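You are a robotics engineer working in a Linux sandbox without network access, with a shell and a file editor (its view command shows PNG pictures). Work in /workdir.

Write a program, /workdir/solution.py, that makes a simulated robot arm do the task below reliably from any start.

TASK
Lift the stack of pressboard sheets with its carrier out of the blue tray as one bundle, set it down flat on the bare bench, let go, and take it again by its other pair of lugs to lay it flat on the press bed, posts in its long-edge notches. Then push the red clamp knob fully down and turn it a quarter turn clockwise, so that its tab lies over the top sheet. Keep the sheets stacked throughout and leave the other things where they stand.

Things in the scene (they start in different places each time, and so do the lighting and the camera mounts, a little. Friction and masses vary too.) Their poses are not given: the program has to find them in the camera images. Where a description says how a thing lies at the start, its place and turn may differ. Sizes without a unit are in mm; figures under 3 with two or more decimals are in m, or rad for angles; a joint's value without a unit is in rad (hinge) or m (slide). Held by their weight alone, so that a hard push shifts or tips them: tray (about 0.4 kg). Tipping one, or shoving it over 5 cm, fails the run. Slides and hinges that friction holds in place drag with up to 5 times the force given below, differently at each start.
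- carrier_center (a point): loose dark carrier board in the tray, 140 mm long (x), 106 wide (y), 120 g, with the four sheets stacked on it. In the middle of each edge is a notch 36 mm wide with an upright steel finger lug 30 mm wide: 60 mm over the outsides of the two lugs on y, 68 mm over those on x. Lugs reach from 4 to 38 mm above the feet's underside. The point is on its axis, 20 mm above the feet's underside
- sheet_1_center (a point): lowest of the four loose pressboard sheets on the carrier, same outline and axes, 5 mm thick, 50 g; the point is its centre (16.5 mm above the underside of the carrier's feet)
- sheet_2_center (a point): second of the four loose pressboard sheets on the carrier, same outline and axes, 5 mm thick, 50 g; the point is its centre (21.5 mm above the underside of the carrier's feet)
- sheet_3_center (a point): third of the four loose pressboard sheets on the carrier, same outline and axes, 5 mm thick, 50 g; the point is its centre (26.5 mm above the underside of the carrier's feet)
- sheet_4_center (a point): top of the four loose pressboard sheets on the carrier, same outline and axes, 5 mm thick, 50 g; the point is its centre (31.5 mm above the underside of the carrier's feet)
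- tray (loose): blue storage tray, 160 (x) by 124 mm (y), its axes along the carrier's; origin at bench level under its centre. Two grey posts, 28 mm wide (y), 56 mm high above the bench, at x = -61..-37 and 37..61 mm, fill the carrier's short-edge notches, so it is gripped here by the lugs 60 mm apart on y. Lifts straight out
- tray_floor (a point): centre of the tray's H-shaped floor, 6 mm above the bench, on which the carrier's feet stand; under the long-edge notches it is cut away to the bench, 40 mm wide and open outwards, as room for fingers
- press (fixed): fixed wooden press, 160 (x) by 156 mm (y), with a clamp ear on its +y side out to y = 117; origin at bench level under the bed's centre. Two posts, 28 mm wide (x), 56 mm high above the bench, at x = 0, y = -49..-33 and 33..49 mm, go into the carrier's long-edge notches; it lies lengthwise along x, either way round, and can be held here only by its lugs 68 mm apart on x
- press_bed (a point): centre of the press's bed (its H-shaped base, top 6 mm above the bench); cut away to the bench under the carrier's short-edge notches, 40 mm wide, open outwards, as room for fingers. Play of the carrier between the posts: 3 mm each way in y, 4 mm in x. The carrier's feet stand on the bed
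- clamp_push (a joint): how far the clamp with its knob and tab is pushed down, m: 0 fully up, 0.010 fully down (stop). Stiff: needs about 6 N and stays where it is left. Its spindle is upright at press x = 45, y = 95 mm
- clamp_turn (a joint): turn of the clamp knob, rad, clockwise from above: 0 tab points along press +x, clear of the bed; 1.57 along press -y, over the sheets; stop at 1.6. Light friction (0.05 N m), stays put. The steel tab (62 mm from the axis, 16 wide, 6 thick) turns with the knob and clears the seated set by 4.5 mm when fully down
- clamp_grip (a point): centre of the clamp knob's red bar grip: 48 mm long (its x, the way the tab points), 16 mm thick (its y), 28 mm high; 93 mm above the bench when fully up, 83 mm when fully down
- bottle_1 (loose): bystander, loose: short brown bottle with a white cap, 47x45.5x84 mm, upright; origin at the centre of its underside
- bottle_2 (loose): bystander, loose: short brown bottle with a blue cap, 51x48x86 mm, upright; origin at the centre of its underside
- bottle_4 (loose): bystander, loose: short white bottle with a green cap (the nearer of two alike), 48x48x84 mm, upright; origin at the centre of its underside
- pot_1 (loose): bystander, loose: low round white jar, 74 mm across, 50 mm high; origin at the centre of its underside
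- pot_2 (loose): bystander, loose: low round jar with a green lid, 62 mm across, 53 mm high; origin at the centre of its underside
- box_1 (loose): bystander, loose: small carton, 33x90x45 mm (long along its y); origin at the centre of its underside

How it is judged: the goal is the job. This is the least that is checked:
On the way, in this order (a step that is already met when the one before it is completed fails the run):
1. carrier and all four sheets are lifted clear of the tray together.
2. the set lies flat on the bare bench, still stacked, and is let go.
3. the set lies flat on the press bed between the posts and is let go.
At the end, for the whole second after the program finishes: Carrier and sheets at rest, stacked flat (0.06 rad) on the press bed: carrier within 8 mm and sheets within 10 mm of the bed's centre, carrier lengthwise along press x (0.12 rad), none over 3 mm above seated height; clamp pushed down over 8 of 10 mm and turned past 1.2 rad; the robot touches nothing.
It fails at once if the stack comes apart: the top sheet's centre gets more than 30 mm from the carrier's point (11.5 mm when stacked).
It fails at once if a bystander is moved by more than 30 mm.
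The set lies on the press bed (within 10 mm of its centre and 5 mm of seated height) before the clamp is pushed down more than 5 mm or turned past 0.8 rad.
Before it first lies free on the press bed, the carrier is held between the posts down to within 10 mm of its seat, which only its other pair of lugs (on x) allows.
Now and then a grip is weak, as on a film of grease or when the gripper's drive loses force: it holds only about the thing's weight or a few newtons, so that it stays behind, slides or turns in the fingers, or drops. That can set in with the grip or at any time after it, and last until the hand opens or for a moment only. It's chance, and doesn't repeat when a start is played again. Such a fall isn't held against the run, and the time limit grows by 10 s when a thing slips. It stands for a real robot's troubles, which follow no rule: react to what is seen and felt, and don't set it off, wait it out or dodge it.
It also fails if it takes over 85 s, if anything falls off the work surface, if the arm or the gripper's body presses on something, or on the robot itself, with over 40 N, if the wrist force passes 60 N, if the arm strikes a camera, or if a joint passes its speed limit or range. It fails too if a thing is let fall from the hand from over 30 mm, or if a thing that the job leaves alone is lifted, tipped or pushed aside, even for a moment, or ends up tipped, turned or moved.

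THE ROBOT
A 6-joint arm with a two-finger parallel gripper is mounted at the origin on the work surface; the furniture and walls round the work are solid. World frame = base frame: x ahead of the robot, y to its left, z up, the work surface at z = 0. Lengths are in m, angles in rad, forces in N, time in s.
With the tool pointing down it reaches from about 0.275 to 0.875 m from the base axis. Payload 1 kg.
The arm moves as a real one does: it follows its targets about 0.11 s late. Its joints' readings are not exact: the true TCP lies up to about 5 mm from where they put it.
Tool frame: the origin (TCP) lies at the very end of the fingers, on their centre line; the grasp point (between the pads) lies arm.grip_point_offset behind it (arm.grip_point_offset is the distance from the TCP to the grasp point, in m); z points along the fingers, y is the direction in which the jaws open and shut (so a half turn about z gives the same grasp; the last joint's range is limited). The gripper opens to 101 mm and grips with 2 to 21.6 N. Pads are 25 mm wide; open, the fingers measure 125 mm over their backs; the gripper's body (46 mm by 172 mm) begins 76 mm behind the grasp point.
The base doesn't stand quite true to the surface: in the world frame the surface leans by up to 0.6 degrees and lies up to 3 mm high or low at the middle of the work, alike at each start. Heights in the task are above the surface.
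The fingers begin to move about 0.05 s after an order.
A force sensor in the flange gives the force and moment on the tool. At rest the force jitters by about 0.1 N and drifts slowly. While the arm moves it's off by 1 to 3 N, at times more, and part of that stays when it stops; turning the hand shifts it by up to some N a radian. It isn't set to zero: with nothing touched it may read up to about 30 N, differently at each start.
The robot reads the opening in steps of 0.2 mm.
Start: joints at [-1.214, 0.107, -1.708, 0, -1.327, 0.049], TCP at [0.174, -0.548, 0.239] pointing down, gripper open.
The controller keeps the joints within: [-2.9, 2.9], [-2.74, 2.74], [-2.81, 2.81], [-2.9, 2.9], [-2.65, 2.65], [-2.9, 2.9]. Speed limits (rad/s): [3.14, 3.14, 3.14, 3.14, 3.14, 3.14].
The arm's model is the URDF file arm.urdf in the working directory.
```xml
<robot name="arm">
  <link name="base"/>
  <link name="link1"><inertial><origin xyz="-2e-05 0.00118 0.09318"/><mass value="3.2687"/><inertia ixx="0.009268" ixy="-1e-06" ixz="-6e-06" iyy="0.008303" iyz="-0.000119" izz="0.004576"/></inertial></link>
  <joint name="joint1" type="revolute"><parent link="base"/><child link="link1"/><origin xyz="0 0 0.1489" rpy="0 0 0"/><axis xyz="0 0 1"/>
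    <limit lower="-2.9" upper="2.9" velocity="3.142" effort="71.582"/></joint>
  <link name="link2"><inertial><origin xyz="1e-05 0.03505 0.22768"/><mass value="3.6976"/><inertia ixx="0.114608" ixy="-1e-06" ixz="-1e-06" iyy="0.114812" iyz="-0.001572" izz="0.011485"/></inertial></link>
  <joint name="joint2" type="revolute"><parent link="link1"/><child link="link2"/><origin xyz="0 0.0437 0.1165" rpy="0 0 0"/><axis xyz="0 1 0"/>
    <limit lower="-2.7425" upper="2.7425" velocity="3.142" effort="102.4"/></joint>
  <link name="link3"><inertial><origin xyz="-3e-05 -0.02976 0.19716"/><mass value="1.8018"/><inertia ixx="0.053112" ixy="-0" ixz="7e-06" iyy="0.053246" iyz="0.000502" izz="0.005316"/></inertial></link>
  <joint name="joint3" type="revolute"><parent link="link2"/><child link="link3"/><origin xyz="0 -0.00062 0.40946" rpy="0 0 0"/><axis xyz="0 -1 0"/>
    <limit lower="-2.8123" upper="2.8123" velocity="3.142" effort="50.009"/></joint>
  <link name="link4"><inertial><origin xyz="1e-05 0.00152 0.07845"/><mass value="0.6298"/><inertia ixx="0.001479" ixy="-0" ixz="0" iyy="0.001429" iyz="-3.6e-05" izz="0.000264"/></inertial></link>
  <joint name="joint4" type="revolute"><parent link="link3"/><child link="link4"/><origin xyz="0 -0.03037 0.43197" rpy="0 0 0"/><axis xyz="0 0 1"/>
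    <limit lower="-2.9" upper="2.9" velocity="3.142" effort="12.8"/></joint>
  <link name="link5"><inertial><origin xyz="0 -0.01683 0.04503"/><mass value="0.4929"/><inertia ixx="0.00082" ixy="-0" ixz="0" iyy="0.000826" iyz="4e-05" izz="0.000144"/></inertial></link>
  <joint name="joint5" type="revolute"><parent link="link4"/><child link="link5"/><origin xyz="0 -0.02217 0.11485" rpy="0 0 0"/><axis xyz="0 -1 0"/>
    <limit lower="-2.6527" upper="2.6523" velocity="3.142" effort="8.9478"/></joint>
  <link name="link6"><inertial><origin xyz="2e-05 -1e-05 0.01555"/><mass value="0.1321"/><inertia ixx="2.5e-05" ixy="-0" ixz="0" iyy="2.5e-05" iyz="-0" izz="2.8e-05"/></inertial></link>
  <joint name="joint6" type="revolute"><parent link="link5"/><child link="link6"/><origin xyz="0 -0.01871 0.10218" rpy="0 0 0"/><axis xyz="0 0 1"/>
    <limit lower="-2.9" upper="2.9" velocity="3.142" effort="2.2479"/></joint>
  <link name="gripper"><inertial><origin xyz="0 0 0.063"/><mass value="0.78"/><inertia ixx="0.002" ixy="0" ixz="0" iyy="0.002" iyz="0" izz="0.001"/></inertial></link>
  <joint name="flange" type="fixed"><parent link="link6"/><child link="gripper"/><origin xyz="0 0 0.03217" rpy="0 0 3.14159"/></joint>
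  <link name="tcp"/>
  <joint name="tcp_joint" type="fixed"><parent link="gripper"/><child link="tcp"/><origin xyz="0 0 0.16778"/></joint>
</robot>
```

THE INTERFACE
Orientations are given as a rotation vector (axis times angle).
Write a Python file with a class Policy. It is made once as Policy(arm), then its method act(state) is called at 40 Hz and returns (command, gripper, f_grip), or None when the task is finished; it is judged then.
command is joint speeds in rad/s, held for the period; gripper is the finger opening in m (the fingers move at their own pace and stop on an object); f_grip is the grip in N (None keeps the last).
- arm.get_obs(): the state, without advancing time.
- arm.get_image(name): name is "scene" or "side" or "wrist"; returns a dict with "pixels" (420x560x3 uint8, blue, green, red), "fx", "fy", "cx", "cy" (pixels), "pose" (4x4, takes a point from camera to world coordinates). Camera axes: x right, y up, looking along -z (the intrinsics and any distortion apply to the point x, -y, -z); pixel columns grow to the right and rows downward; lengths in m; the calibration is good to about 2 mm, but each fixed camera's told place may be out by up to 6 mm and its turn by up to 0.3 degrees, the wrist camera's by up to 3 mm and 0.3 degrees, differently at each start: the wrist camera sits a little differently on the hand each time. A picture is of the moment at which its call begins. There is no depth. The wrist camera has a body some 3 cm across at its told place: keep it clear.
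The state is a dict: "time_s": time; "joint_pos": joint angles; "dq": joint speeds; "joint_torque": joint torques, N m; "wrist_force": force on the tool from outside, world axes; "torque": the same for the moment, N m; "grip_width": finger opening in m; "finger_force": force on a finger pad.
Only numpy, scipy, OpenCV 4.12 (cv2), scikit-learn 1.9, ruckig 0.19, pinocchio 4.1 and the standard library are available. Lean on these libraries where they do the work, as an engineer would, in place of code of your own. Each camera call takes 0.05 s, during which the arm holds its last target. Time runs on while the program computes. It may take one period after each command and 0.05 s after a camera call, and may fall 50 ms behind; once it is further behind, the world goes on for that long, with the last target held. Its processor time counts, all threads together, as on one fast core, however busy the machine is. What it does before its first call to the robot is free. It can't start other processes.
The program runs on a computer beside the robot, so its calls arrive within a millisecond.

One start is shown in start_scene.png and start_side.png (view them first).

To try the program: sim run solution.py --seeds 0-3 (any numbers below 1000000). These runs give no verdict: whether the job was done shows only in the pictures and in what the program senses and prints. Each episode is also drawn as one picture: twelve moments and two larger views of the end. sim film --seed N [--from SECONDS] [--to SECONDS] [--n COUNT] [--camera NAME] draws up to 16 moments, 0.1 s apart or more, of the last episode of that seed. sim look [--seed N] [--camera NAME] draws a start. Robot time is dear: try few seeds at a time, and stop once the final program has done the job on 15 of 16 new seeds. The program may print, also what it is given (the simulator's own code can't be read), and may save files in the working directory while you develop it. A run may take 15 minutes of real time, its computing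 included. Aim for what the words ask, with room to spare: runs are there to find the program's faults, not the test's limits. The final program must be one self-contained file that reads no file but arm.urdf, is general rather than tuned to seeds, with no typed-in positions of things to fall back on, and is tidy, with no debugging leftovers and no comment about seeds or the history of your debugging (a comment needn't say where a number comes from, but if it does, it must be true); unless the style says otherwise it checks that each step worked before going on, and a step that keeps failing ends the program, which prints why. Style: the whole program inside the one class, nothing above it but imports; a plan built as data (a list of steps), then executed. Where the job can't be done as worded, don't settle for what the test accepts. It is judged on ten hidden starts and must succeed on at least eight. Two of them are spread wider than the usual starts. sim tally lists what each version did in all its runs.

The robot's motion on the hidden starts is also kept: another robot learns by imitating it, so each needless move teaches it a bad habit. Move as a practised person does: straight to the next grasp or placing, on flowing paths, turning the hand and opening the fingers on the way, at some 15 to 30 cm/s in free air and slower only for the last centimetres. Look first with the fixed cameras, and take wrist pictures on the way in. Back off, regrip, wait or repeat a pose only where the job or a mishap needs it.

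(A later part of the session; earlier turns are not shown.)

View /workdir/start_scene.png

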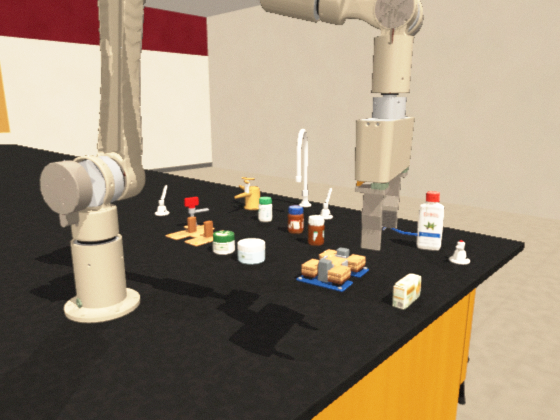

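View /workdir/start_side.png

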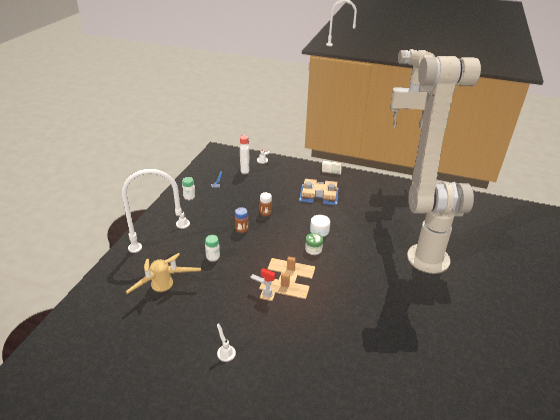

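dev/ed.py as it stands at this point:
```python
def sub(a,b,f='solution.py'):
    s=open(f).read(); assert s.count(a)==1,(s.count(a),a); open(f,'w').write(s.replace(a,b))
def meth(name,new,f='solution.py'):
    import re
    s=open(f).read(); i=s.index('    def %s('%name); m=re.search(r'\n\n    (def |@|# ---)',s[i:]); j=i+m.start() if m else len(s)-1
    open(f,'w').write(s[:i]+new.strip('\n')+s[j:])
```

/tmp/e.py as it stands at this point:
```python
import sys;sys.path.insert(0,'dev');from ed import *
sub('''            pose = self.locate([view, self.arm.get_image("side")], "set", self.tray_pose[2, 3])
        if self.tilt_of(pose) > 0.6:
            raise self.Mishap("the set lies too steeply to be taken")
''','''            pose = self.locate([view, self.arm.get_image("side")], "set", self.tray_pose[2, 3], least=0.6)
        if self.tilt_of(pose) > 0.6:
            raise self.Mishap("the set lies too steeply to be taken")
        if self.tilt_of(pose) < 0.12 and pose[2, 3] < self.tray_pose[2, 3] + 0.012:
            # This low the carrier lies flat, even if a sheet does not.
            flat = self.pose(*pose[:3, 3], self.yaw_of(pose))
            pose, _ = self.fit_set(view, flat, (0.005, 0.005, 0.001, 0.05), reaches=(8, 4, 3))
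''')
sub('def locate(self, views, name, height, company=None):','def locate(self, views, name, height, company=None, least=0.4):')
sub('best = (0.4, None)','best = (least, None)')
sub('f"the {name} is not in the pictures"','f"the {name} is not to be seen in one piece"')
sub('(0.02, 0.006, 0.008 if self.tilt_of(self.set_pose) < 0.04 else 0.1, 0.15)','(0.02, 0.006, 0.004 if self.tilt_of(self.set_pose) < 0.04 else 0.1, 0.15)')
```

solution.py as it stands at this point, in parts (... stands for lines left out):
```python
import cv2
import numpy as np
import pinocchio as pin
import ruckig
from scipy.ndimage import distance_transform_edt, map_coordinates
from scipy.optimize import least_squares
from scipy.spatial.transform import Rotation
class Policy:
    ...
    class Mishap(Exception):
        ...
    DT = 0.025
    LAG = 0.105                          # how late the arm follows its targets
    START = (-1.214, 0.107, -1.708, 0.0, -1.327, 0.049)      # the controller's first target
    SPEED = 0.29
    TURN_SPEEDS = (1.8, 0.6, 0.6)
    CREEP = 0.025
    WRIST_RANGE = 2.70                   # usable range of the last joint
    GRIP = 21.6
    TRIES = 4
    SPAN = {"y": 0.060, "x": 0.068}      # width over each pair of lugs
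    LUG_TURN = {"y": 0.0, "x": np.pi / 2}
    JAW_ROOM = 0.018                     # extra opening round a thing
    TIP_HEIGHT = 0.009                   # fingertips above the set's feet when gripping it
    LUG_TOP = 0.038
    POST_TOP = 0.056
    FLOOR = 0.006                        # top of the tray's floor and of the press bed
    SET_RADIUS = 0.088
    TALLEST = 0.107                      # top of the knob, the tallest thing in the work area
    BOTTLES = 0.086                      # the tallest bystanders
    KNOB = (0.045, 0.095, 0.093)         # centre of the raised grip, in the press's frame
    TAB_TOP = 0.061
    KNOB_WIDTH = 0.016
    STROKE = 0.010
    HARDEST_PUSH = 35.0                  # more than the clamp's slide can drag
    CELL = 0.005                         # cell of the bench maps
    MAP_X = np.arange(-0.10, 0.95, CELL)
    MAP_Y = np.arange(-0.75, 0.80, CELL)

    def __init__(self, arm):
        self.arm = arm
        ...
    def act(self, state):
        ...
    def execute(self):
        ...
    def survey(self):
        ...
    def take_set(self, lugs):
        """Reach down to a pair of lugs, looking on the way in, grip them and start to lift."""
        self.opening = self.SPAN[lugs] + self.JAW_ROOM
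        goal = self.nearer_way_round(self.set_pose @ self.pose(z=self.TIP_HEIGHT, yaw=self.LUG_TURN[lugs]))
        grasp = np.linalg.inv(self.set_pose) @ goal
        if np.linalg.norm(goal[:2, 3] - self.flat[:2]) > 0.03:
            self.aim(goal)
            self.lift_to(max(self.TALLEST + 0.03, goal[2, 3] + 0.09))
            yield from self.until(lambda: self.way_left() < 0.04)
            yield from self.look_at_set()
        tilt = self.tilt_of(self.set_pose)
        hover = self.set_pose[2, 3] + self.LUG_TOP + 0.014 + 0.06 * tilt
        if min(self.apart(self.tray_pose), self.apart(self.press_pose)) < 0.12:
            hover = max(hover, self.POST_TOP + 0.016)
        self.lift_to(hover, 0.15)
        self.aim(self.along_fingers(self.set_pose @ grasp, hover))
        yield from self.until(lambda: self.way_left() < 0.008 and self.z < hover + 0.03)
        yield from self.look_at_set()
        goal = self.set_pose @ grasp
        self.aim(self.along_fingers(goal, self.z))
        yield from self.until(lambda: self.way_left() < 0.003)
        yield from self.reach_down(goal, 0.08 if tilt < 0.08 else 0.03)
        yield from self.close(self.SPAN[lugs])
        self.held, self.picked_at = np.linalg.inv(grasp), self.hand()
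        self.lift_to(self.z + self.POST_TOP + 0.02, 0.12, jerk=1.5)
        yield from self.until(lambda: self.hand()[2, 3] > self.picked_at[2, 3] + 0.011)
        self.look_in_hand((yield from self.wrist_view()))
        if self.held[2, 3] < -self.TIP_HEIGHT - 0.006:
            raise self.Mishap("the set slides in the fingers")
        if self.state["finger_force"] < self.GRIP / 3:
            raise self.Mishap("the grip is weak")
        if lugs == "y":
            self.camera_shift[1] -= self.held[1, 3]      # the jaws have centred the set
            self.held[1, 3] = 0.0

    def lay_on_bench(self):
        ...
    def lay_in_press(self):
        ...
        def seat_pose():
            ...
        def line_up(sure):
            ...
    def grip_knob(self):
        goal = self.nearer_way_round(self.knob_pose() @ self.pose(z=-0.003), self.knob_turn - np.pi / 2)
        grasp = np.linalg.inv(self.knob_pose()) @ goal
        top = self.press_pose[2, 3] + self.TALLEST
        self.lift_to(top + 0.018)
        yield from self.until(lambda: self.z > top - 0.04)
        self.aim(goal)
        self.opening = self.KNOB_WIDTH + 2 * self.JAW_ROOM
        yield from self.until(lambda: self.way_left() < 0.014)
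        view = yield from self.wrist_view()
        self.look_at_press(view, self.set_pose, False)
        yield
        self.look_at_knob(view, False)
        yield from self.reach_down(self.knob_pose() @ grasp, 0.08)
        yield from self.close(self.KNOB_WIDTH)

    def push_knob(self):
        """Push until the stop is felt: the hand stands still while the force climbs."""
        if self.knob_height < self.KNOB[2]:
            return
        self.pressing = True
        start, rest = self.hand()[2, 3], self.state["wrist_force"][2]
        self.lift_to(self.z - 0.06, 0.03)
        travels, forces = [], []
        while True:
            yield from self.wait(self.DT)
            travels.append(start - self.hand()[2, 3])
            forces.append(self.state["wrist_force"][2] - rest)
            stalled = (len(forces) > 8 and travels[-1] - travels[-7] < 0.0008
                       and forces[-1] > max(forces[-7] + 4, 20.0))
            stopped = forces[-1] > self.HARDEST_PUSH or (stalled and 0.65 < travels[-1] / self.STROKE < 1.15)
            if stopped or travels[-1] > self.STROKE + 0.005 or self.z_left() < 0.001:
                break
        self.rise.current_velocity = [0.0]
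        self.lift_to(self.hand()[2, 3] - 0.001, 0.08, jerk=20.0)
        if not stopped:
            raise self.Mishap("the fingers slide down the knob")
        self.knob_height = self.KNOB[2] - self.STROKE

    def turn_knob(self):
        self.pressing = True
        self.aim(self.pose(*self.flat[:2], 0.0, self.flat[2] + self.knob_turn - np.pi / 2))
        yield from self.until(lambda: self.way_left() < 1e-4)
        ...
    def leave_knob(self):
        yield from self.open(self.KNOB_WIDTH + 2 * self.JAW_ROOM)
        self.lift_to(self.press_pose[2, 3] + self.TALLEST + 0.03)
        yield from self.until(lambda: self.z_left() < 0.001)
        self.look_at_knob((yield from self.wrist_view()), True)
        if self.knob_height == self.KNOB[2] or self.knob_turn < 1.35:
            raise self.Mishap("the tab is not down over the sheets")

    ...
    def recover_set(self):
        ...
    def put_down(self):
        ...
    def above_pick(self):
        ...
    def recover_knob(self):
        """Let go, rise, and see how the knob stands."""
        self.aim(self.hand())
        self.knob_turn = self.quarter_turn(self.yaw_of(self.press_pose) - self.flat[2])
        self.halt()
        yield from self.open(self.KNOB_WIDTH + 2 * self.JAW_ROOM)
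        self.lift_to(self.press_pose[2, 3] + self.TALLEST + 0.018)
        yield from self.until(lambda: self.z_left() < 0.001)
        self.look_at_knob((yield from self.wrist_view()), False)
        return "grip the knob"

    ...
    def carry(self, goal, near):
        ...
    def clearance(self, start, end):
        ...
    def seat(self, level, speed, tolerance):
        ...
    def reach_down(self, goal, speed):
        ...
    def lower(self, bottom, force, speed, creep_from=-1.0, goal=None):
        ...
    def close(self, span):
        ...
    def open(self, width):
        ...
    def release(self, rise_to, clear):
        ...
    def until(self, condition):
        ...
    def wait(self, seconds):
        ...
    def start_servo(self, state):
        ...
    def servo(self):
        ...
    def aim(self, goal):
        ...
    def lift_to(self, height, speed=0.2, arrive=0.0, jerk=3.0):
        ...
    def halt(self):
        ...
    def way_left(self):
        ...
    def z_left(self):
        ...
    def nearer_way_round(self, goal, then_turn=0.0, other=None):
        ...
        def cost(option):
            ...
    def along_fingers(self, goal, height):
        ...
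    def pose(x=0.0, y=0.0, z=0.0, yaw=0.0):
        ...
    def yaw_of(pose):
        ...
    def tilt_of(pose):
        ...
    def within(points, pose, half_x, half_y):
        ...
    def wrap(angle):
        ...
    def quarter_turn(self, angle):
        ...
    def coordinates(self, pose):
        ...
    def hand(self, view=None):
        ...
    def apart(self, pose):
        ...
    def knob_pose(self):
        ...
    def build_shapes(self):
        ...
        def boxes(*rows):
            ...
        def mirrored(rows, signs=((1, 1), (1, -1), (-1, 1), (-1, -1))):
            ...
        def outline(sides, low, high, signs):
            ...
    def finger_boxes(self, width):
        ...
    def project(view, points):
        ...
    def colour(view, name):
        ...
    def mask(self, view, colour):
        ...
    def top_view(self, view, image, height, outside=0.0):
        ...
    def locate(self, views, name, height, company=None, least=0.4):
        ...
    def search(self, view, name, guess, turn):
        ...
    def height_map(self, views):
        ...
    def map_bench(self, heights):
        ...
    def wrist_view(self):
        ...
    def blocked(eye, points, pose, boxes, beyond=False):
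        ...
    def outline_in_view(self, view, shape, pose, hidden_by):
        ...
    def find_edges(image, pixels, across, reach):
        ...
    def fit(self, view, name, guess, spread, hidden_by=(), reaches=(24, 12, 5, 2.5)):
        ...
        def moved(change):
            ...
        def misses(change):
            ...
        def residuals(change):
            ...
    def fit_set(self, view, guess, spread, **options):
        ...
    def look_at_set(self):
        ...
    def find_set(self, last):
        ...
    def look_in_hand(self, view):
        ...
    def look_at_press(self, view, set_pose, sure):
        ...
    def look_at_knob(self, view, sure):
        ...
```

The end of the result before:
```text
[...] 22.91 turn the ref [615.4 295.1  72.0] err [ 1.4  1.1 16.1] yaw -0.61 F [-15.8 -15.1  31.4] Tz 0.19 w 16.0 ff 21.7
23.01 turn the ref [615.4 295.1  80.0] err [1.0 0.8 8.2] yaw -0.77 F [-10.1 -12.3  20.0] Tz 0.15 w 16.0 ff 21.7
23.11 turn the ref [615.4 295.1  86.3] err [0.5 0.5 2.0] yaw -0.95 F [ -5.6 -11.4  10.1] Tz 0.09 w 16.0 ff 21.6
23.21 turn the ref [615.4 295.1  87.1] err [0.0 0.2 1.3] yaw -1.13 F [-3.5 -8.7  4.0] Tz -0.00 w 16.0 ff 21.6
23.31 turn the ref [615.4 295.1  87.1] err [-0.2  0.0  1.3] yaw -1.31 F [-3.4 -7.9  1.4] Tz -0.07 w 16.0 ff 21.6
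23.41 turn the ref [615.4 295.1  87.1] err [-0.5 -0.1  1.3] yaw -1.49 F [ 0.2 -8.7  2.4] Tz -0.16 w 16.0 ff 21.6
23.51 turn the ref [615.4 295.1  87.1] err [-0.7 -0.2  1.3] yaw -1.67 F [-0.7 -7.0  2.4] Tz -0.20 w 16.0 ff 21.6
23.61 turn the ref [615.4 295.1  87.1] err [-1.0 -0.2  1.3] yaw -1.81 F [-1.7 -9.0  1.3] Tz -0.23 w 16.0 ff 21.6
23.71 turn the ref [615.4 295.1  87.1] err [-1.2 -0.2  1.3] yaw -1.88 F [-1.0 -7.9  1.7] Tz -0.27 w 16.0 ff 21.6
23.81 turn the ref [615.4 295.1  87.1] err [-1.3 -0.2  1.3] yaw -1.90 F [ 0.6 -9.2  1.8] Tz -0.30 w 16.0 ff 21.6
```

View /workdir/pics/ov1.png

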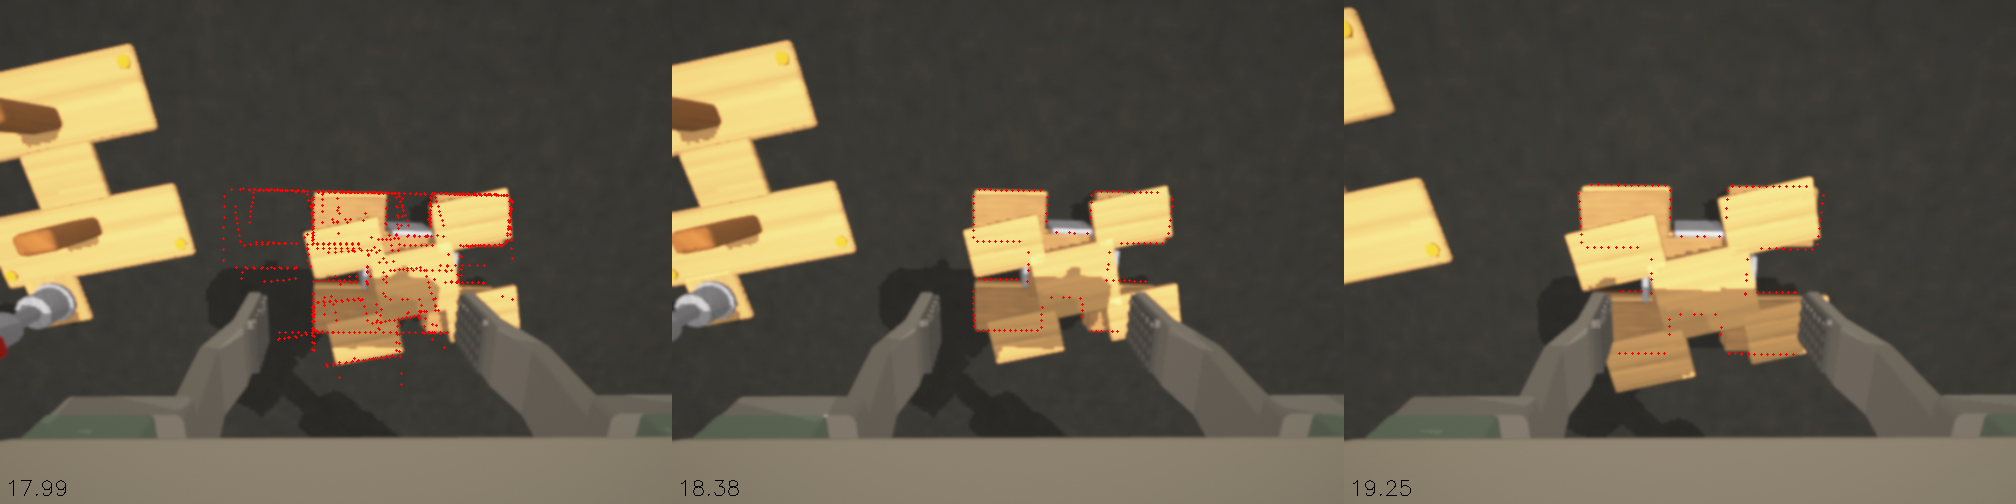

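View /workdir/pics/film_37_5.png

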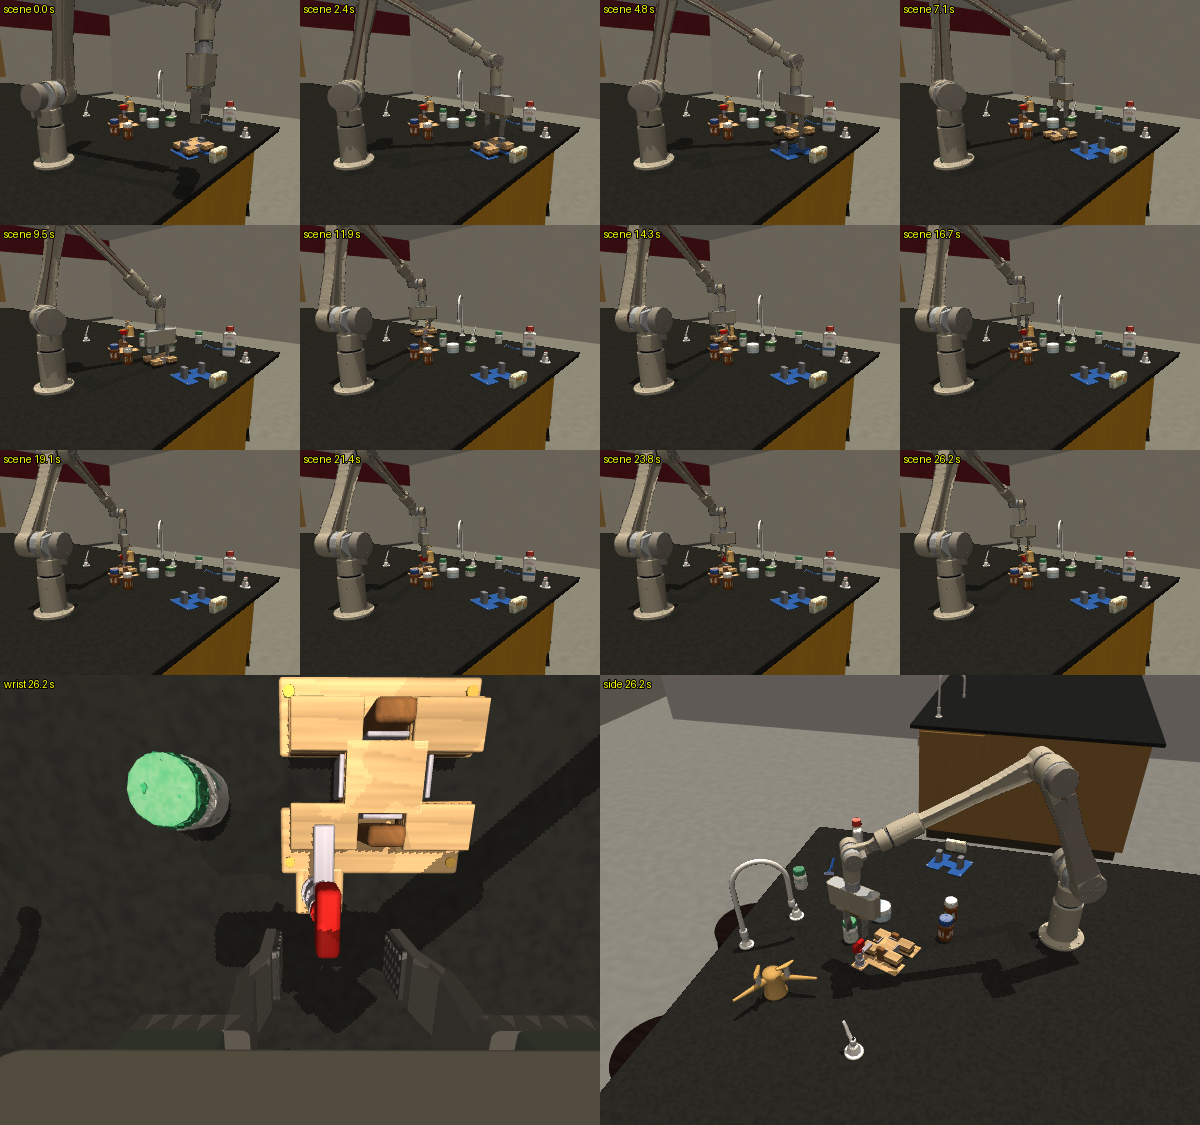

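```bash
cd /workdir; cat > /tmp/e.py <<'E'
import sys;sys.path.insert(0,'dev');from ed import *
meth('look_at_knob','''
    def look_at_knob(self, view):
        """Update how far the knob is turned. Returns the height at which it is seen, or None."""
        for turn in (0.0, -0.35, 0.35, -0.7, 0.7):
            pose, share = self.fit(view, "knob", self.knob_pose() @ self.pose(yaw=turn), (0.001, 0.008, 0.002, 0.3),
                                   reaches=(12, 6, 3))
            if share > 0.5:
                seen = np.linalg.inv(self.press_pose) @ pose
                self.knob_turn = self.quarter_turn(-self.yaw_of(seen))
                return np.clip(seen[2, 3], self.KNOB_DOWN, self.KNOB[2])
        return None
''')
sub('self.look_at_knob(view, False)','self.look_at_knob(view)')
sub('''        self.look_at_knob((yield from self.wrist_view()), True)
        if self.knob_height == self.KNOB[2] or self.knob_turn < 1.35:
            raise self.Mishap("the tab is not down over the sheets")
''','''        height = self.look_at_knob((yield from self.wrist_view()))
        if height is None or height > self.KNOB_DOWN + 0.006 or self.knob_turn < 1.35:
            raise self.Mishap("the tab is not seen down over the sheets")
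''')
sub('''        self.look_at_knob((yield from self.wrist_view()), False)
''','''        self.knob_height = self.look_at_knob((yield from self.wrist_view())) or self.knob_height
''')
meth('push_knob','''
    def push_knob(self):
        """Push until the stop is felt: at the end of the stroke the hand stalls and the force climbs."""
        self.pressing = True
        stop = self.hand()[2, 3] - (self.knob_height - self.KNOB_DOWN)
        rest = self.state["wrist_force"][2]
        self.lift_to(self.z - 0.06, 0.03)
        left, forces = [], []
        while True:
            yield from self.wait(self.DT)
            left.append(self.hand()[2, 3] - stop)
            forces.append(self.state["wrist_force"][2] - rest)
            stalled = len(left) > 8 and left[-7] - left[-1] < 0.0008 and forces[-1] > max(forces[-7] + 4, 20.0)
            stopped = forces[-1] > self.HARDEST_PUSH or (stalled and -0.002 < left[-1] < 0.0035)
            if stopped or left[-1] < -0.005 or self.z_left() < 0.001:
                break
        self.rise.current_velocity = [0.0]
        self.lift_to(self.hand()[2, 3] - 0.001, 0.08, jerk=20.0)     # unload the springy arm
        if not stopped:
            raise self.Mishap("the fingers slide down the knob")
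        self.knob_height = self.KNOB_DOWN
''')
sub('    STROKE = 0.010\n','    KNOB_DOWN = 0.083                    # its height when fully down\n')
sub('    KNOB_WIDTH = 0.016\n    KNOB_DOWN = 0.083                    # its height when fully down\n','    KNOB_WIDTH = 0.016\n')
sub("    TAB_TOP =","    KNOB_DOWN = 0.083                    # its height when fully down\n    TAB_TOP =")
sub('HARDEST_PUSH = 35.0','HARDEST_PUSH = 33.0')
sub('self.z < hover + 0.03)','self.z < hover + 0.045)')
E
python /tmp/e.py; cat solution.py
```

```text
import cv2
import numpy as np
import pinocchio as pin
import ruckig
from scipy.ndimage import distance_transform_edt, map_coordinates
from scipy.optimize import least_squares
from scipy.spatial.transform import Rotation


class Policy:
    """Moves a stack of sheets from its tray to a press, regripping on the bench, and clamps it.

    Poses are 4x4 matrices. "The set" is the carrier with its sheets; its frame is on its axis at
    the feet's underside. The hand's frame is at the TCP with z up, y along the jaws and x towards
    the wrist camera. Steps are generators that yield once per control period.
    """

    class Mishap(Exception):
        """A step did not do what it should."""

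    DT = 0.025
    LAG = 0.105                          # how late the arm follows its targets
    START = (-1.214, 0.107, -1.708, 0.0, -1.327, 0.049)      # the controller's first target
    SPEED = 0.29
    TURN_SPEEDS = (1.8, 0.6, 0.6)
    CREEP = 0.025
    WRIST_RANGE = 2.70                   # usable range of the last joint
    GRIP = 21.6
    TRIES = 4
    SPAN = {"y": 0.060, "x": 0.068}      # width over each pair of lugs
    LUG_TURN = {"y": 0.0, "x": np.pi / 2}
    JAW_ROOM = 0.018                     # extra opening round a thing
    TIP_HEIGHT = 0.009                   # fingertips above the set's feet when gripping it
    LUG_TOP = 0.038
    POST_TOP = 0.056
    FLOOR = 0.006                        # top of the tray's floor and of the press bed
    SET_RADIUS = 0.088
    TALLEST = 0.107                      # top of the knob, the tallest thing in the work area
    BOTTLES = 0.086                      # the tallest bystanders
    KNOB = (0.045, 0.095, 0.093)         # centre of the raised grip, in the press's frame
    KNOB_DOWN = 0.083                    # its height when fully down
    TAB_TOP = 0.061
    KNOB_WIDTH = 0.016
    HARDEST_PUSH = 33.0                  # more than the clamp's slide can drag
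    CELL = 0.005                         # cell of the bench maps
    MAP_X = np.arange(-0.10, 0.95, CELL)
    MAP_Y = np.arange(-0.75, 0.80, CELL)

    def __init__(self, arm):
        self.arm = arm
        self.robot = pin.buildModelFromUrdf("arm.urdf")
        self.robot_data = self.robot.createData()
        self.tcp = self.robot.getFrameId("tcp")
        self.build_shapes()
        self.state = None
        self.camera_shift = np.zeros(3)  # correction of the wrist camera's place, hand frame
        self.held = None                 # the set's pose in the hand
        self.picked_at = None            # the hand's pose at its last grip on the set
        self.span = None                 # width of what the fingers hold
        self.seen_close = False          # the wrist camera has seen the set
        self.centred = False             # the set lies where the y lugs centred it
        self.been_on_bench = False
        self.pressing = False            # the hand is touching something fixed
        self.q_moved = False
        self.stride = 1                  # periods by which the reference advances next
        # Each row: name, step, its arguments, and the recovery that picks the row to resume at.
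        self.plan = [
            ("find the tray and the press", self.survey, (), None),
            ("take the set by its y lugs", self.take_set, ("y",), self.recover_set),
            ("set it down on the bench", self.lay_on_bench, (), self.recover_set),
            ("take the set by its x lugs", self.take_set, ("x",), self.recover_set),
            ("lay it in the press", self.lay_in_press, (), self.recover_set),
            ("grip the knob", self.grip_knob, (), self.recover_knob),
            ("push the knob down", self.push_knob, (), self.recover_knob),
            ("turn the knob", self.turn_knob, (), self.recover_knob),
            ("let go of the knob", self.leave_knob, (), self.recover_knob),
        ]
        self.program = self.execute()

    def act(self, state):
        if self.state is None:
            self.start_servo(state)
        self.state = state
        try:
            next(self.program)
        except StopIteration:
            return None
        return self.servo(), self.opening, self.GRIP

    def execute(self):
        names = [row[0] for row in self.plan]
        failures = dict.fromkeys(names, 0)
        index = 0
        while index < len(self.plan):
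            name, step, arguments, recover = self.plan[index]
            try:
                yield from step(*arguments)
                index += 1
            except self.Mishap as why:
                failures[name] += 1
                print(f"{self.state['time_s']:.1f} s: could not {name}: {why}")
                try:
                    if failures[name] >= self.TRIES:
                        raise self.Mishap(f"'{name}' keeps failing: {why}")
                    if recover:
                        index = names.index((yield from recover()))
                except self.Mishap as reason:
                    print(f"Giving up: {reason}")
                    return
        print("The set lies in the press and is clamped.")

    # ------------------------------------------------------------------ steps

    def survey(self):
        """Find the set, the press, the things in the way and a bare spot with the fixed cameras."""
        yield
        side, scene = views = [self.arm.get_image(name) for name in ("side", "scene")]
        self.press_pose = self.locate(views, "press", 0.0, ("red", self.KNOB[2]))
        self.set_pose = self.locate(views, "set", self.FLOOR, ("blue", self.FLOOR))
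        self.tray_pose = self.set_pose @ self.pose(z=-self.FLOOR)
        self.knob_height, self.knob_turn = self.KNOB[2], 0.0
        mismatch = self.set_pose[:3, 3] - self.search(scene, "set", self.set_pose, 0.01)[:3, 3]
        if np.linalg.norm(mismatch) < 0.05:
            scene["pose"] = self.pose(*mismatch) @ scene["pose"]
        self.map_bench(self.height_map(views))

    def take_set(self, lugs):
        """Reach down to a pair of lugs, looking on the way in, grip them and start to lift."""
        self.opening = self.SPAN[lugs] + self.JAW_ROOM
        goal = self.nearer_way_round(self.set_pose @ self.pose(z=self.TIP_HEIGHT, yaw=self.LUG_TURN[lugs]))
        grasp = np.linalg.inv(self.set_pose) @ goal
        if np.linalg.norm(goal[:2, 3] - self.flat[:2]) > 0.03:
            self.aim(goal)
            self.lift_to(max(self.TALLEST + 0.03, goal[2, 3] + 0.09))
            yield from self.until(lambda: self.way_left() < 0.04)
            yield from self.look_at_set()
        tilt = self.tilt_of(self.set_pose)
        hover = self.set_pose[2, 3] + self.LUG_TOP + 0.014 + 0.06 * tilt
        if min(self.apart(self.tray_pose), self.apart(self.press_pose)) < 0.12:
            hover = max(hover, self.POST_TOP + 0.016)
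        self.lift_to(hover, 0.15)
        self.aim(self.along_fingers(self.set_pose @ grasp, hover))
        yield from self.until(lambda: self.way_left() < 0.008 and self.z < hover + 0.045)
        yield from self.look_at_set()
        goal = self.set_pose @ grasp
        self.aim(self.along_fingers(goal, self.z))
        yield from self.until(lambda: self.way_left() < 0.003)
        yield from self.reach_down(goal, 0.08 if tilt < 0.08 else 0.03)
        yield from self.close(self.SPAN[lugs])
        self.held, self.picked_at = np.linalg.inv(grasp), self.hand()
        self.lift_to(self.z + self.POST_TOP + 0.02, 0.12, jerk=1.5)
        yield from self.until(lambda: self.hand()[2, 3] > self.picked_at[2, 3] + 0.011)
        self.look_in_hand((yield from self.wrist_view()))
        if self.held[2, 3] < -self.TIP_HEIGHT - 0.006:
            raise self.Mishap("the set slides in the fingers")
        if self.state["finger_force"] < self.GRIP / 3:
            raise self.Mishap("the grip is weak")
        if lugs == "y":
            self.camera_shift[1] -= self.held[1, 3]      # the jaws have centred the set
            self.held[1, 3] = 0.0

    def lay_on_bench(self):
        """Set it down at the bare spot, having made half the turn that the press calls for."""
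        yaws = np.arctan2(self.spot[1], self.spot[0]) + np.linspace(-2.3, 2.3, 93)
        later = self.wrap(2 * (self.yaw_of(self.press_pose) - yaws)) / 2
        goal = self.pose(*self.spot, 0.0, yaws[((yaws - self.flat[2]) ** 2 + later ** 2).argmin()])
        yield from self.carry(goal, 0.02)
        self.look_in_hand((yield from self.wrist_view()))
        self.aim(self.pose(*self.spot, 0.0, self.yaw_of(goal @ self.held)) @ np.linalg.inv(self.held))
        yield from self.until(lambda: self.way_left() < 0.012)
        if not (yield from self.seat(self.tray_pose[2, 3], 0.12, 0.012)):
            raise self.Mishap("the set does not come to stand on the bench")
        self.centred = self.been_on_bench = True
        yield from self.release(self.LUG_TOP + 0.014, 0.030)

    def lay_in_press(self):
        """Line the set up over the posts, seen in one picture with them, and lower it."""
        def seat_pose():
            hand = self.press_pose @ self.pose(z=self.FLOOR) @ np.linalg.inv(self.held)
            return self.nearer_way_round(hand, other=self.press_pose @ self.pose(z=self.FLOOR, yaw=np.pi)
                                         @ np.linalg.inv(self.held))

        def line_up(sure):
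            view = yield from self.wrist_view()
            self.look_at_press(view, self.hand(view) @ self.held, sure)
            yield
            self.look_in_hand(view)
            self.aim(seat_pose())

        between_posts = self.apart(self.press_pose) < 0.006 and self.set_pose[2, 3] < self.POST_TOP - 0.02
        if not between_posts:
            yield from self.carry(seat_pose(), 0.018)
            yield from line_up(False)
        for _ in range(self.TRIES):
            if not between_posts:
                yield from self.until(lambda: self.way_left() < 0.012)
                hover = self.press_pose[2, 3] + self.POST_TOP + 0.012 - self.held[2, 3]
                self.lift_to(hover, 0.10)
                yield from self.until(lambda: self.way_left() < 0.002 and -0.004 < self.z - hover < 0.012)
                yield from line_up(True)
                yield from self.until(lambda: self.way_left() < 0.0015)
            if (yield from self.seat(self.press_pose[2, 3] + self.FLOOR, 0.055, 0.012)):
                break
            print("The set caught on a post; lining it up again.")
            between_posts = False
        else:
            raise self.Mishap("the set does not go down between the posts")
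        yield from self.release(self.TALLEST + 0.012, self.POST_TOP)

    def grip_knob(self):
        goal = self.nearer_way_round(self.knob_pose() @ self.pose(z=-0.003), self.knob_turn - np.pi / 2)
        grasp = np.linalg.inv(self.knob_pose()) @ goal
        top = self.press_pose[2, 3] + self.TALLEST
        self.lift_to(top + 0.018)
        yield from self.until(lambda: self.z > top - 0.04)
        self.aim(goal)
        self.opening = self.KNOB_WIDTH + 2 * self.JAW_ROOM
        yield from self.until(lambda: self.way_left() < 0.014)
        view = yield from self.wrist_view()
        self.look_at_press(view, self.set_pose, False)
        yield
        self.look_at_knob(view)
        yield from self.reach_down(self.knob_pose() @ grasp, 0.08)
        yield from self.close(self.KNOB_WIDTH)

    def push_knob(self):
        """Push until the stop is felt: at the end of the stroke the hand stalls and the force climbs."""
        self.pressing = True
        stop = self.hand()[2, 3] - (self.knob_height - self.KNOB_DOWN)
        rest = self.state["wrist_force"][2]
        self.lift_to(self.z - 0.06, 0.03)
        left, forces = [], []
        while True:
            yield from self.wait(self.DT)
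            left.append(self.hand()[2, 3] - stop)
            forces.append(self.state["wrist_force"][2] - rest)
            stalled = len(left) > 8 and left[-7] - left[-1] < 0.0008 and forces[-1] > max(forces[-7] + 4, 20.0)
            stopped = forces[-1] > self.HARDEST_PUSH or (stalled and -0.002 < left[-1] < 0.0035)
            if stopped or left[-1] < -0.005 or self.z_left() < 0.001:
                break
        self.rise.current_velocity = [0.0]
        self.lift_to(self.hand()[2, 3] - 0.001, 0.08, jerk=20.0)     # unload the springy arm
        if not stopped:
            raise self.Mishap("the fingers slide down the knob")
        self.knob_height = self.KNOB_DOWN

    def turn_knob(self):
        self.pressing = True
        self.aim(self.pose(*self.flat[:2], 0.0, self.flat[2] + self.knob_turn - np.pi / 2))
        yield from self.until(lambda: self.way_left() < 1e-4)
        yield from self.wait(self.LAG)
        self.knob_turn = np.pi / 2

    def leave_knob(self):
        yield from self.open(self.KNOB_WIDTH + 2 * self.JAW_ROOM)
        self.lift_to(self.press_pose[2, 3] + self.TALLEST + 0.03)
        yield from self.until(lambda: self.z_left() < 0.001)
        height = self.look_at_knob((yield from self.wrist_view()))
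        if height is None or height > self.KNOB_DOWN + 0.006 or self.knob_turn < 1.35:
            raise self.Mishap("the tab is not seen down over the sheets")

    # ------------------------------------------------------------------ recovery

    def recover_set(self):
        """Put down what is still held, find the set again, and say which grip comes next."""
        hand = self.hand()
        last = self.set_pose if self.held is None else hand @ self.held
        self.aim(hand)
        self.halt()
        self.centred = False
        if self.span:
            last = yield from self.put_down()
            self.halt()
        yield from self.open(self.SPAN["x"] + self.JAW_ROOM)
        high = self.POST_TOP + 0.025 if self.above_pick() else self.TALLEST + 0.02
        self.lift_to(max(high, self.z))
        yield from self.until(lambda: self.z > high - 0.03)
        self.aim(self.pose(*last[:2, 3], 0.0, self.flat[2]))
        yield from self.until(lambda: self.z_left() < 0.002 and self.way_left() < 0.004)
        yield from self.find_set(last)
        on_bench = (self.set_pose[2, 3] - self.tray_pose[2, 3] < 0.008 and self.tilt_of(self.set_pose) < 0.06
                    and min(self.apart(self.tray_pose), self.apart(self.press_pose)) > 0.19)
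        self.been_on_bench |= on_bench
        by_x = self.been_on_bench and self.apart(self.tray_pose) > 0.05
        return "take the set by its x lugs" if by_x else "take the set by its y lugs"

    def put_down(self):
        """Lower the set where it was picked up, or else at the bare spot. Returns where it is."""
        try:
            level = self.picked_at[2, 3]
            if not self.above_pick():
                level = self.tray_pose[2, 3] + self.TIP_HEIGHT
                yield from self.carry(self.pose(*self.spot, 0.0, self.flat[2]), 0.005)
            yield from self.lower(level - 0.003, 5.0, 0.06)
        except self.Mishap as why:
            print(f"While putting the set down: {why}")
        return self.hand() @ self.held
< truncated lines 298-657 >
...est = share, pose
        if best[1] is None:
            raise self.Mishap(f"the {name} is not to be seen in one piece")
        return best[1]

    def search(self, view, name, guess, turn):
        """The pose within 5 cm and a turn of the guess at which the outline best parts the colours."""
        shape = self.shapes[name]
        mask = cv2.copyMakeBorder(cv2.blur(self.mask(view, shape["colour"]), (2, 2)), 150, 150, 150, 150, 0)
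        shifts = np.c_[np.mgrid[-10:11, -10:11].reshape(2, -1).T * self.CELL, np.zeros(441)]
        moves = self.project(view, guess[:3, 3] + shifts) - self.project(view, guess[:3, 3])
        margin = max(1.5, np.abs(moves).max() / 12)
        moves = np.rint(moves).astype(int) @ [1, mask.shape[1]]
        turn = min(turn, shape["symmetry"] / 2)
        best = (-1.0, guess)
        for yaw in np.arange(-turn, turn, 0.13):
            pose = guess @ self.pose(yaw=yaw)
            _, pixels, across = self.outline_in_view(view, shape, pose, [])
            inner, outer = [np.rint(pixels + 150.5 + side * across).astype(int) @ [1, mask.shape[1]]
                            for side in (-margin, margin)]
            scores = (mask.take(inner + moves[:, None], mode="clip") - mask.take(outer + moves[:, None], mode="clip")).sum(1)
            scores /= len(pixels) + 20
            if scores.max() > best[0]:
                best = scores.max(), self.pose(*shifts[scores.argmax()]) @ pose
        return best[1]

    def height_map(self, views):
        """Upper bound on the height of things: the space in which no camera sees the dark bench."""
        masks = []
        for view in views:
            pixels = cv2.GaussianBlur(view["pixels"], (3, 3), 0).astype(np.float32)
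            bright, dull = pixels.max(2), pixels.min(2)
            bench = np.median(self.top_view(view, bright, 0.0)[70:150, 70:230])
            masks.append(cv2.dilate(np.float32((bright > bench + 45) | (bright - dull > 30)), np.ones((5, 5))))
        heights = np.zeros((len(self.MAP_X), len(self.MAP_Y)))
        standing = np.ones(heights.shape, bool)
        for height in np.arange(0.0, self.BOTTLES, 0.01):
            for view, mask in zip(views, masks):
                standing &= self.top_view(view, mask, height, 1.0) > 0.5
            heights[standing] = height + 0.006
        return heights

    def map_bench(self, heights):
        """List what stands on the bench, and pick the bare spot with the shortest, lowest carries."""
        cells = np.stack(np.meshgrid(self.MAP_X, self.MAP_Y, indexing="ij"), -1)
        room = distance_transform_edt(heights == 0) * self.CELL - self.SET_RADIUS
        # The tray's and the press's heights are known better than the cameras show them.
        for pose, x, y, half_x, half_y, height in (
                (self.tray_pose, 0.0, 0.0, 0.092, 0.076, self.FLOOR),
                (self.tray_pose, 0.0, 0.0, 0.063, 0.016, self.POST_TOP),
                (self.press_pose, 0.0, 0.0, 0.092, 0.090, self.FLOOR),
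                (self.press_pose, 0.0, 0.0, 0.016, 0.051, self.POST_TOP),
                (self.press_pose, 0.060, 0.098, 0.055, 0.025, self.TAB_TOP),
                (self.press_pose, *self.KNOB[:2], 0.026, 0.014, self.TALLEST)):
            heights[self.within(cells, pose @ self.pose(x, y), half_x, half_y)] = height
        self.things = np.c_[cells[heights > 0], heights[heights > 0]]
        over = cv2.dilate(np.float32(heights), cv2.getStructuringElement(cv2.MORPH_ELLIPSE, (35, 35)))
        allowed = (room > 0.018) & (np.abs(np.linalg.norm(cells, axis=2) - 0.52) < 0.215)
        allowed[::2] = allowed[:, ::2] = False
        spots = cells[allowed]
        cost = 6 * np.maximum(0.035 - room[allowed], 0)
        for end in (self.tray_pose[:2, 3], self.press_pose[:2, 3]):
            path = np.linspace(spots, end, 16)
            index = np.rint((path - cells[0, 0]) / self.CELL).astype(int)
            height = over[index[..., 0], index[..., 1]]
            cost += np.linalg.norm(spots - end, axis=1) * (1 + 20 * height.mean(0)) + 8 * height[:-2].max(0)
            cost += 200 * np.maximum(0.285 - np.linalg.norm(path, axis=2).min(0), 0)
        if not len(spots):
            raise self.Mishap("there is no bare spot on the bench")
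        self.spot = spots[cost.argmin()]

    def wrist_view(self):
        """A wrist picture. The reference makes up the call's pause, half before and half after."""
        self.stride = 2
        yield
        state = self.arm.get_obs()
        view = dict(self.arm.get_image("wrist"), joint_pos=state["joint_pos"])
        self.stride = 2
        hand = self.hand(view)
        view["pose"] = self.pose(*hand[:3, :3] @ self.camera_shift) @ view["pose"]
        view["hidden_by"] = [(hand, self.finger_boxes(state["grip_width"]), False)]
        yield
        return view

    @staticmethod
    def blocked(eye, points, pose, boxes, beyond=False):
        """Which rays from the eye meet a box before their point (or, with beyond, anywhere)."""
        origin = (eye - pose[:3, 3]) @ pose[:3, :3]
        rays = ((points - eye) @ pose[:3, :3])[:, None] + 1e-12
        a, b = (boxes[:, ::2] - origin) / rays, (boxes[:, 1::2] - origin) / rays
        enter, leave = np.minimum(a, b).max(2), np.maximum(a, b).min(2)
        return ((enter < leave) & (leave > 0) & (beyond | (enter < 1))).any(1)

    def outline_in_view(self, view, shape, pose, hidden_by):
        """The shape's silhouette points that should be visible, and their normals in the picture."""
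        eye, turn = view["pose"][:3, 3], pose[:3, :3]
        facing, away, normals = shape["outline"].transpose(1, 0, 2)
        local = np.where((((eye - pose[:3, 3]) @ turn - away) * normals).sum(1)[:, None] > 0, facing, away)
        points, outward = local @ turn.T + pose[:3, 3], normals @ turn.T
        by_lug = facing[:, 2] > away[:, 2]
        hidden = self.blocked(eye, points + 0.002 * outward, pose, shape["body"], beyond=True) & ~by_lug
        for where, boxes, beyond in [(pose, shape["parts"], False)] + view.get("hidden_by", []) + hidden_by:
            hidden |= self.blocked(eye, points - 0.002 * outward, where, boxes)
            hidden |= self.blocked(eye, points + 0.002 * outward, where, boxes, beyond) & ~(beyond & by_lug)
        pixels = self.project(view, points)
        tangent = self.project(view, points + 0.001 * np.cross(outward, turn[:, 2])) - pixels
        across = np.c_[tangent[:, 1], -tangent[:, 0]] / np.linalg.norm(tangent, axis=1)[:, None]
        across *= np.sign(((self.project(view, points + 0.001 * outward) - pixels) * across).sum(1))[:, None]
        height, width = view["pixels"].shape[:2]
        seen = ~hidden & (pixels > 4).all(1) & (pixels < [width - 5, height - 5]).all(1)
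        return local[seen], pixels[seen], across[seen]

    @staticmethod
    def find_edges(image, pixels, across, reach):
        """Offset along each normal to where the colour ends, and whether it was found."""
        steps = np.arange(-reach - 3, reach + 3.1, 0.5)
        line = pixels[:, None] + steps[:, None] * across[:, None]
        profile = map_coordinates(image, [line[..., 1], line[..., 0]], order=1, mode="nearest")
        fall = profile[:, 4:-8] - profile[:, 8:-4]
        inner, outer = np.maximum(profile[:, :-12], profile[:, 4:-8]), profile[:, 12:]
        score = np.clip(fall, 0, None) * ((inner > 30) & (outer < 0.5 * inner)) / (1 + (steps[6:-6] / reach) ** 2)
        rows, best = np.arange(len(pixels)), score.argmax(1)
        around = np.clip(best[:, None] + np.arange(-3, 4), 0, fall.shape[1] - 1)
        weights = np.clip(fall[rows[:, None], around] - 0.4 * fall[rows, best][:, None], 1e-6, None)
        return (steps[6:-6][around] * weights).sum(1) / weights.sum(1), score[rows, best] > 8

    def fit(self, view, name, guess, spread, hidden_by=(), reaches=(24, 12, 5, 2.5)):
        """Fit a shape's outline to the picture. Returns its pose and the share of it that agrees.

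        The spread says how far the guess may be out: sideways, in height, in tilt and in yaw.
        """
        shape = self.shapes[name]
        sigma = np.array(spread)[[0, 0, 1, 2, 2, 3]]
        image = self.colour(view, shape["colour"])

        def moved(change):
            change = change * sigma
            return pin.SE3(pin.exp3(change[3:]) @ guess[:3, :3], guess[:3, 3] + change[:3]).homogeneous

        def misses(change):
            pose = moved(change)
            return ((self.project(view, local @ pose[:3, :3].T + pose[:3, 3]) - edges) * across).sum(1)

        def residuals(change):
            miss = misses(change)
            return np.r_[miss / np.sqrt(1 + (2 * miss / reach) ** 2) / (0.15 * reach), change]

        change = np.zeros(6)
        for reach in reaches:
            local, pixels, across = self.outline_in_view(view, shape, moved(change), list(hidden_by))
            offsets, found = self.find_edges(image, pixels, across, reach)
            if found.sum() < 10:
                return guess, 0.0
            edges = (pixels + offsets[:, None] * across)[found]
            local, across = local[found], across[found]
            change = least_squares(residuals, change, method="lm", xtol=1e-3, ftol=1e-3, max_nfev=10).x
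        return moved(change), (np.abs(misses(change)) < 1.5).sum() / max(len(found), 24)

    def fit_set(self, view, guess, spread, **options):
        """Fit the set, leaving out what the tray's posts hide and what has the wooden press behind it."""
        around = [(self.press_pose, self.shapes["press"]["body"], True)]
        if np.linalg.norm(guess[:2, 3] - self.tray_pose[:2, 3]) < 0.1:
            around.append((self.tray_pose, self.tray_posts, False))
        return self.fit(view, "set", guess, spread, around, **options)

    def look_at_set(self):
        """Refine the pose of the set where it lies, and learn from it what is out in the cameras."""
        view = yield from self.wrist_view()
        spread = (0.02, 0.006, 0.004 if self.tilt_of(self.set_pose) < 0.04 else 0.1, 0.15)
        pose, share = self.fit_set(view, self.set_pose, spread)
        if share < 0.65:
            again = self.fit_set(view, self.search(view, "set", self.set_pose, np.pi), spread)
            pose, share = max((pose, share), again, key=lambda result: result[1])
        if share < 0.5:
            raise self.Mishap("the set is not seen where it should be")
        moved = pose[:3, 3] - self.set_pose[:3, 3]
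        if not self.seen_close:
            # The fixed cameras are out by about as much for everything else they placed.
            self.seen_close = True
            self.tray_pose = pose @ self.pose(z=-self.FLOOR)
            self.press_pose[:3, 3] += moved
            self.things[:, :2] += moved[:2]
            self.spot += moved[:2]
        elif self.centred:
            # The jaws left the set centred along its y, so a difference there is the wrist camera's.
            self.centred = False
            towards_camera, axis = self.hand(view)[:3, 0], self.set_pose[:3, 1]
            error = -(moved @ axis) / (towards_camera @ axis)
            if abs(error) < 0.005:
                self.camera_shift[0] += error
                pose[:3, 3] += error * towards_camera
        elif self.apart(self.tray_pose) < 0.005 and abs(pose[2, 3] - self.tray_pose[2, 3] - self.FLOOR) < 0.005:
            self.tray_pose = pose @ self.pose(z=-self.FLOOR)
        self.set_pose = pose

    def find_set(self, last):
        """Find the set after a mishap: near where it last was, at any height and tilt."""
        view = yield from self.wrist_view()
        spread, reaches = (0.02, 0.03, 0.2, 0.3), (20, 12, 8, 5, 3)
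        results = []
        for height in (0.0, 0.028, 0.052):
            start = self.pose(*last[:2, 3], self.tray_pose[2, 3] + height, self.yaw_of(last))
            for guess in (start, self.search(view, "set", start, np.pi)):
                results.append(self.fit_set(view, guess, spread, reaches=reaches))
            if max(share for _, share in results) > 0.85:
                break
        pose, share = max(results, key=lambda result: result[1])
        if share < 0.55:
            pose = self.locate([view, self.arm.get_image("side")], "set", self.tray_pose[2, 3], least=0.6)
        if self.tilt_of(pose) > 0.6:
            raise self.Mishap("the set lies too steeply to be taken")
        if self.tilt_of(pose) < 0.12 and pose[2, 3] < self.tray_pose[2, 3] + 0.012:
            # This low the carrier lies flat, even if a sheet does not.
            flat = self.pose(*pose[:3, 3], self.yaw_of(pose))
            pose, _ = self.fit_set(view, flat, (0.005, 0.005, 0.001, 0.05), reaches=(8, 4, 3))
        self.set_pose = pose

    def look_in_hand(self, view):
        """Measure how the set sits in the fingers; it may have slid or swung about the jaws' axis."""
        hand = self.hand(view)
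        for reaches in ((4, 3, 2.5), (24, 12, 5, 2.5)):
            pose, share = self.fit_set(view, hand @ self.held, (0.005, 0.008, 0.002, 0.02), reaches=reaches)
            if share > 0.8:
                break
        for slid, swung in ((0.0, 0.0), (0.012, 0.0), (0.006, 0.2), (0.006, -0.2), (0.012, 0.4), (0.012, -0.4)):
            if share > 0.7:
                break
            shift = pin.SE3(pin.rpy.rpyToMatrix(0.0, swung, 0.0), np.array([0.0, 0.0, -slid])).homogeneous
            other, agrees = self.fit_set(view, hand @ shift @ self.held, (0.01, 0.015, 0.1, 0.02))
            if agrees > share + 0.15:
                pose, share = other, agrees
        if share < 0.45:
            raise self.Mishap("the set has shifted in the fingers")
        self.held = np.linalg.inv(hand) @ pose

    def look_at_press(self, view, set_pose, sure):
        """Refine the press's pose from what the set leaves in view; if sure, it has to be seen."""
        covered = [(set_pose, np.array([[-0.073, 0.073, -0.056, 0.056, 0.0, 0.038]]), False)]
        view = dict(view, hidden_by=view["hidden_by"] + covered)
        spread = (0.015, 0.004, 0.006, 0.1)
        pose, share = self.fit(view, "press", self.press_pose, spread)
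        if sure and share < 0.7:
            pose, share = self.fit(view, "press", self.search(view, "press", self.press_pose, 0.2), spread)
        if share >= 0.7:
            self.press_pose = pose
        elif sure:
            raise self.Mishap("the press is not seen where it should be")

    def look_at_knob(self, view):
        """Update how far the knob is turned. Returns the height at which it is seen, or None."""
        for turn in (0.0, -0.35, 0.35, -0.7, 0.7):
            pose, share = self.fit(view, "knob", self.knob_pose() @ self.pose(yaw=turn), (0.001, 0.008, 0.002, 0.3),
                                   reaches=(12, 6, 3))
            if share > 0.5:
                seen = np.linalg.inv(self.press_pose) @ pose
                self.knob_turn = self.quarter_turn(-self.yaw_of(seen))
                return np.clip(seen[2, 3], self.KNOB_DOWN, self.KNOB[2])
        return None
```

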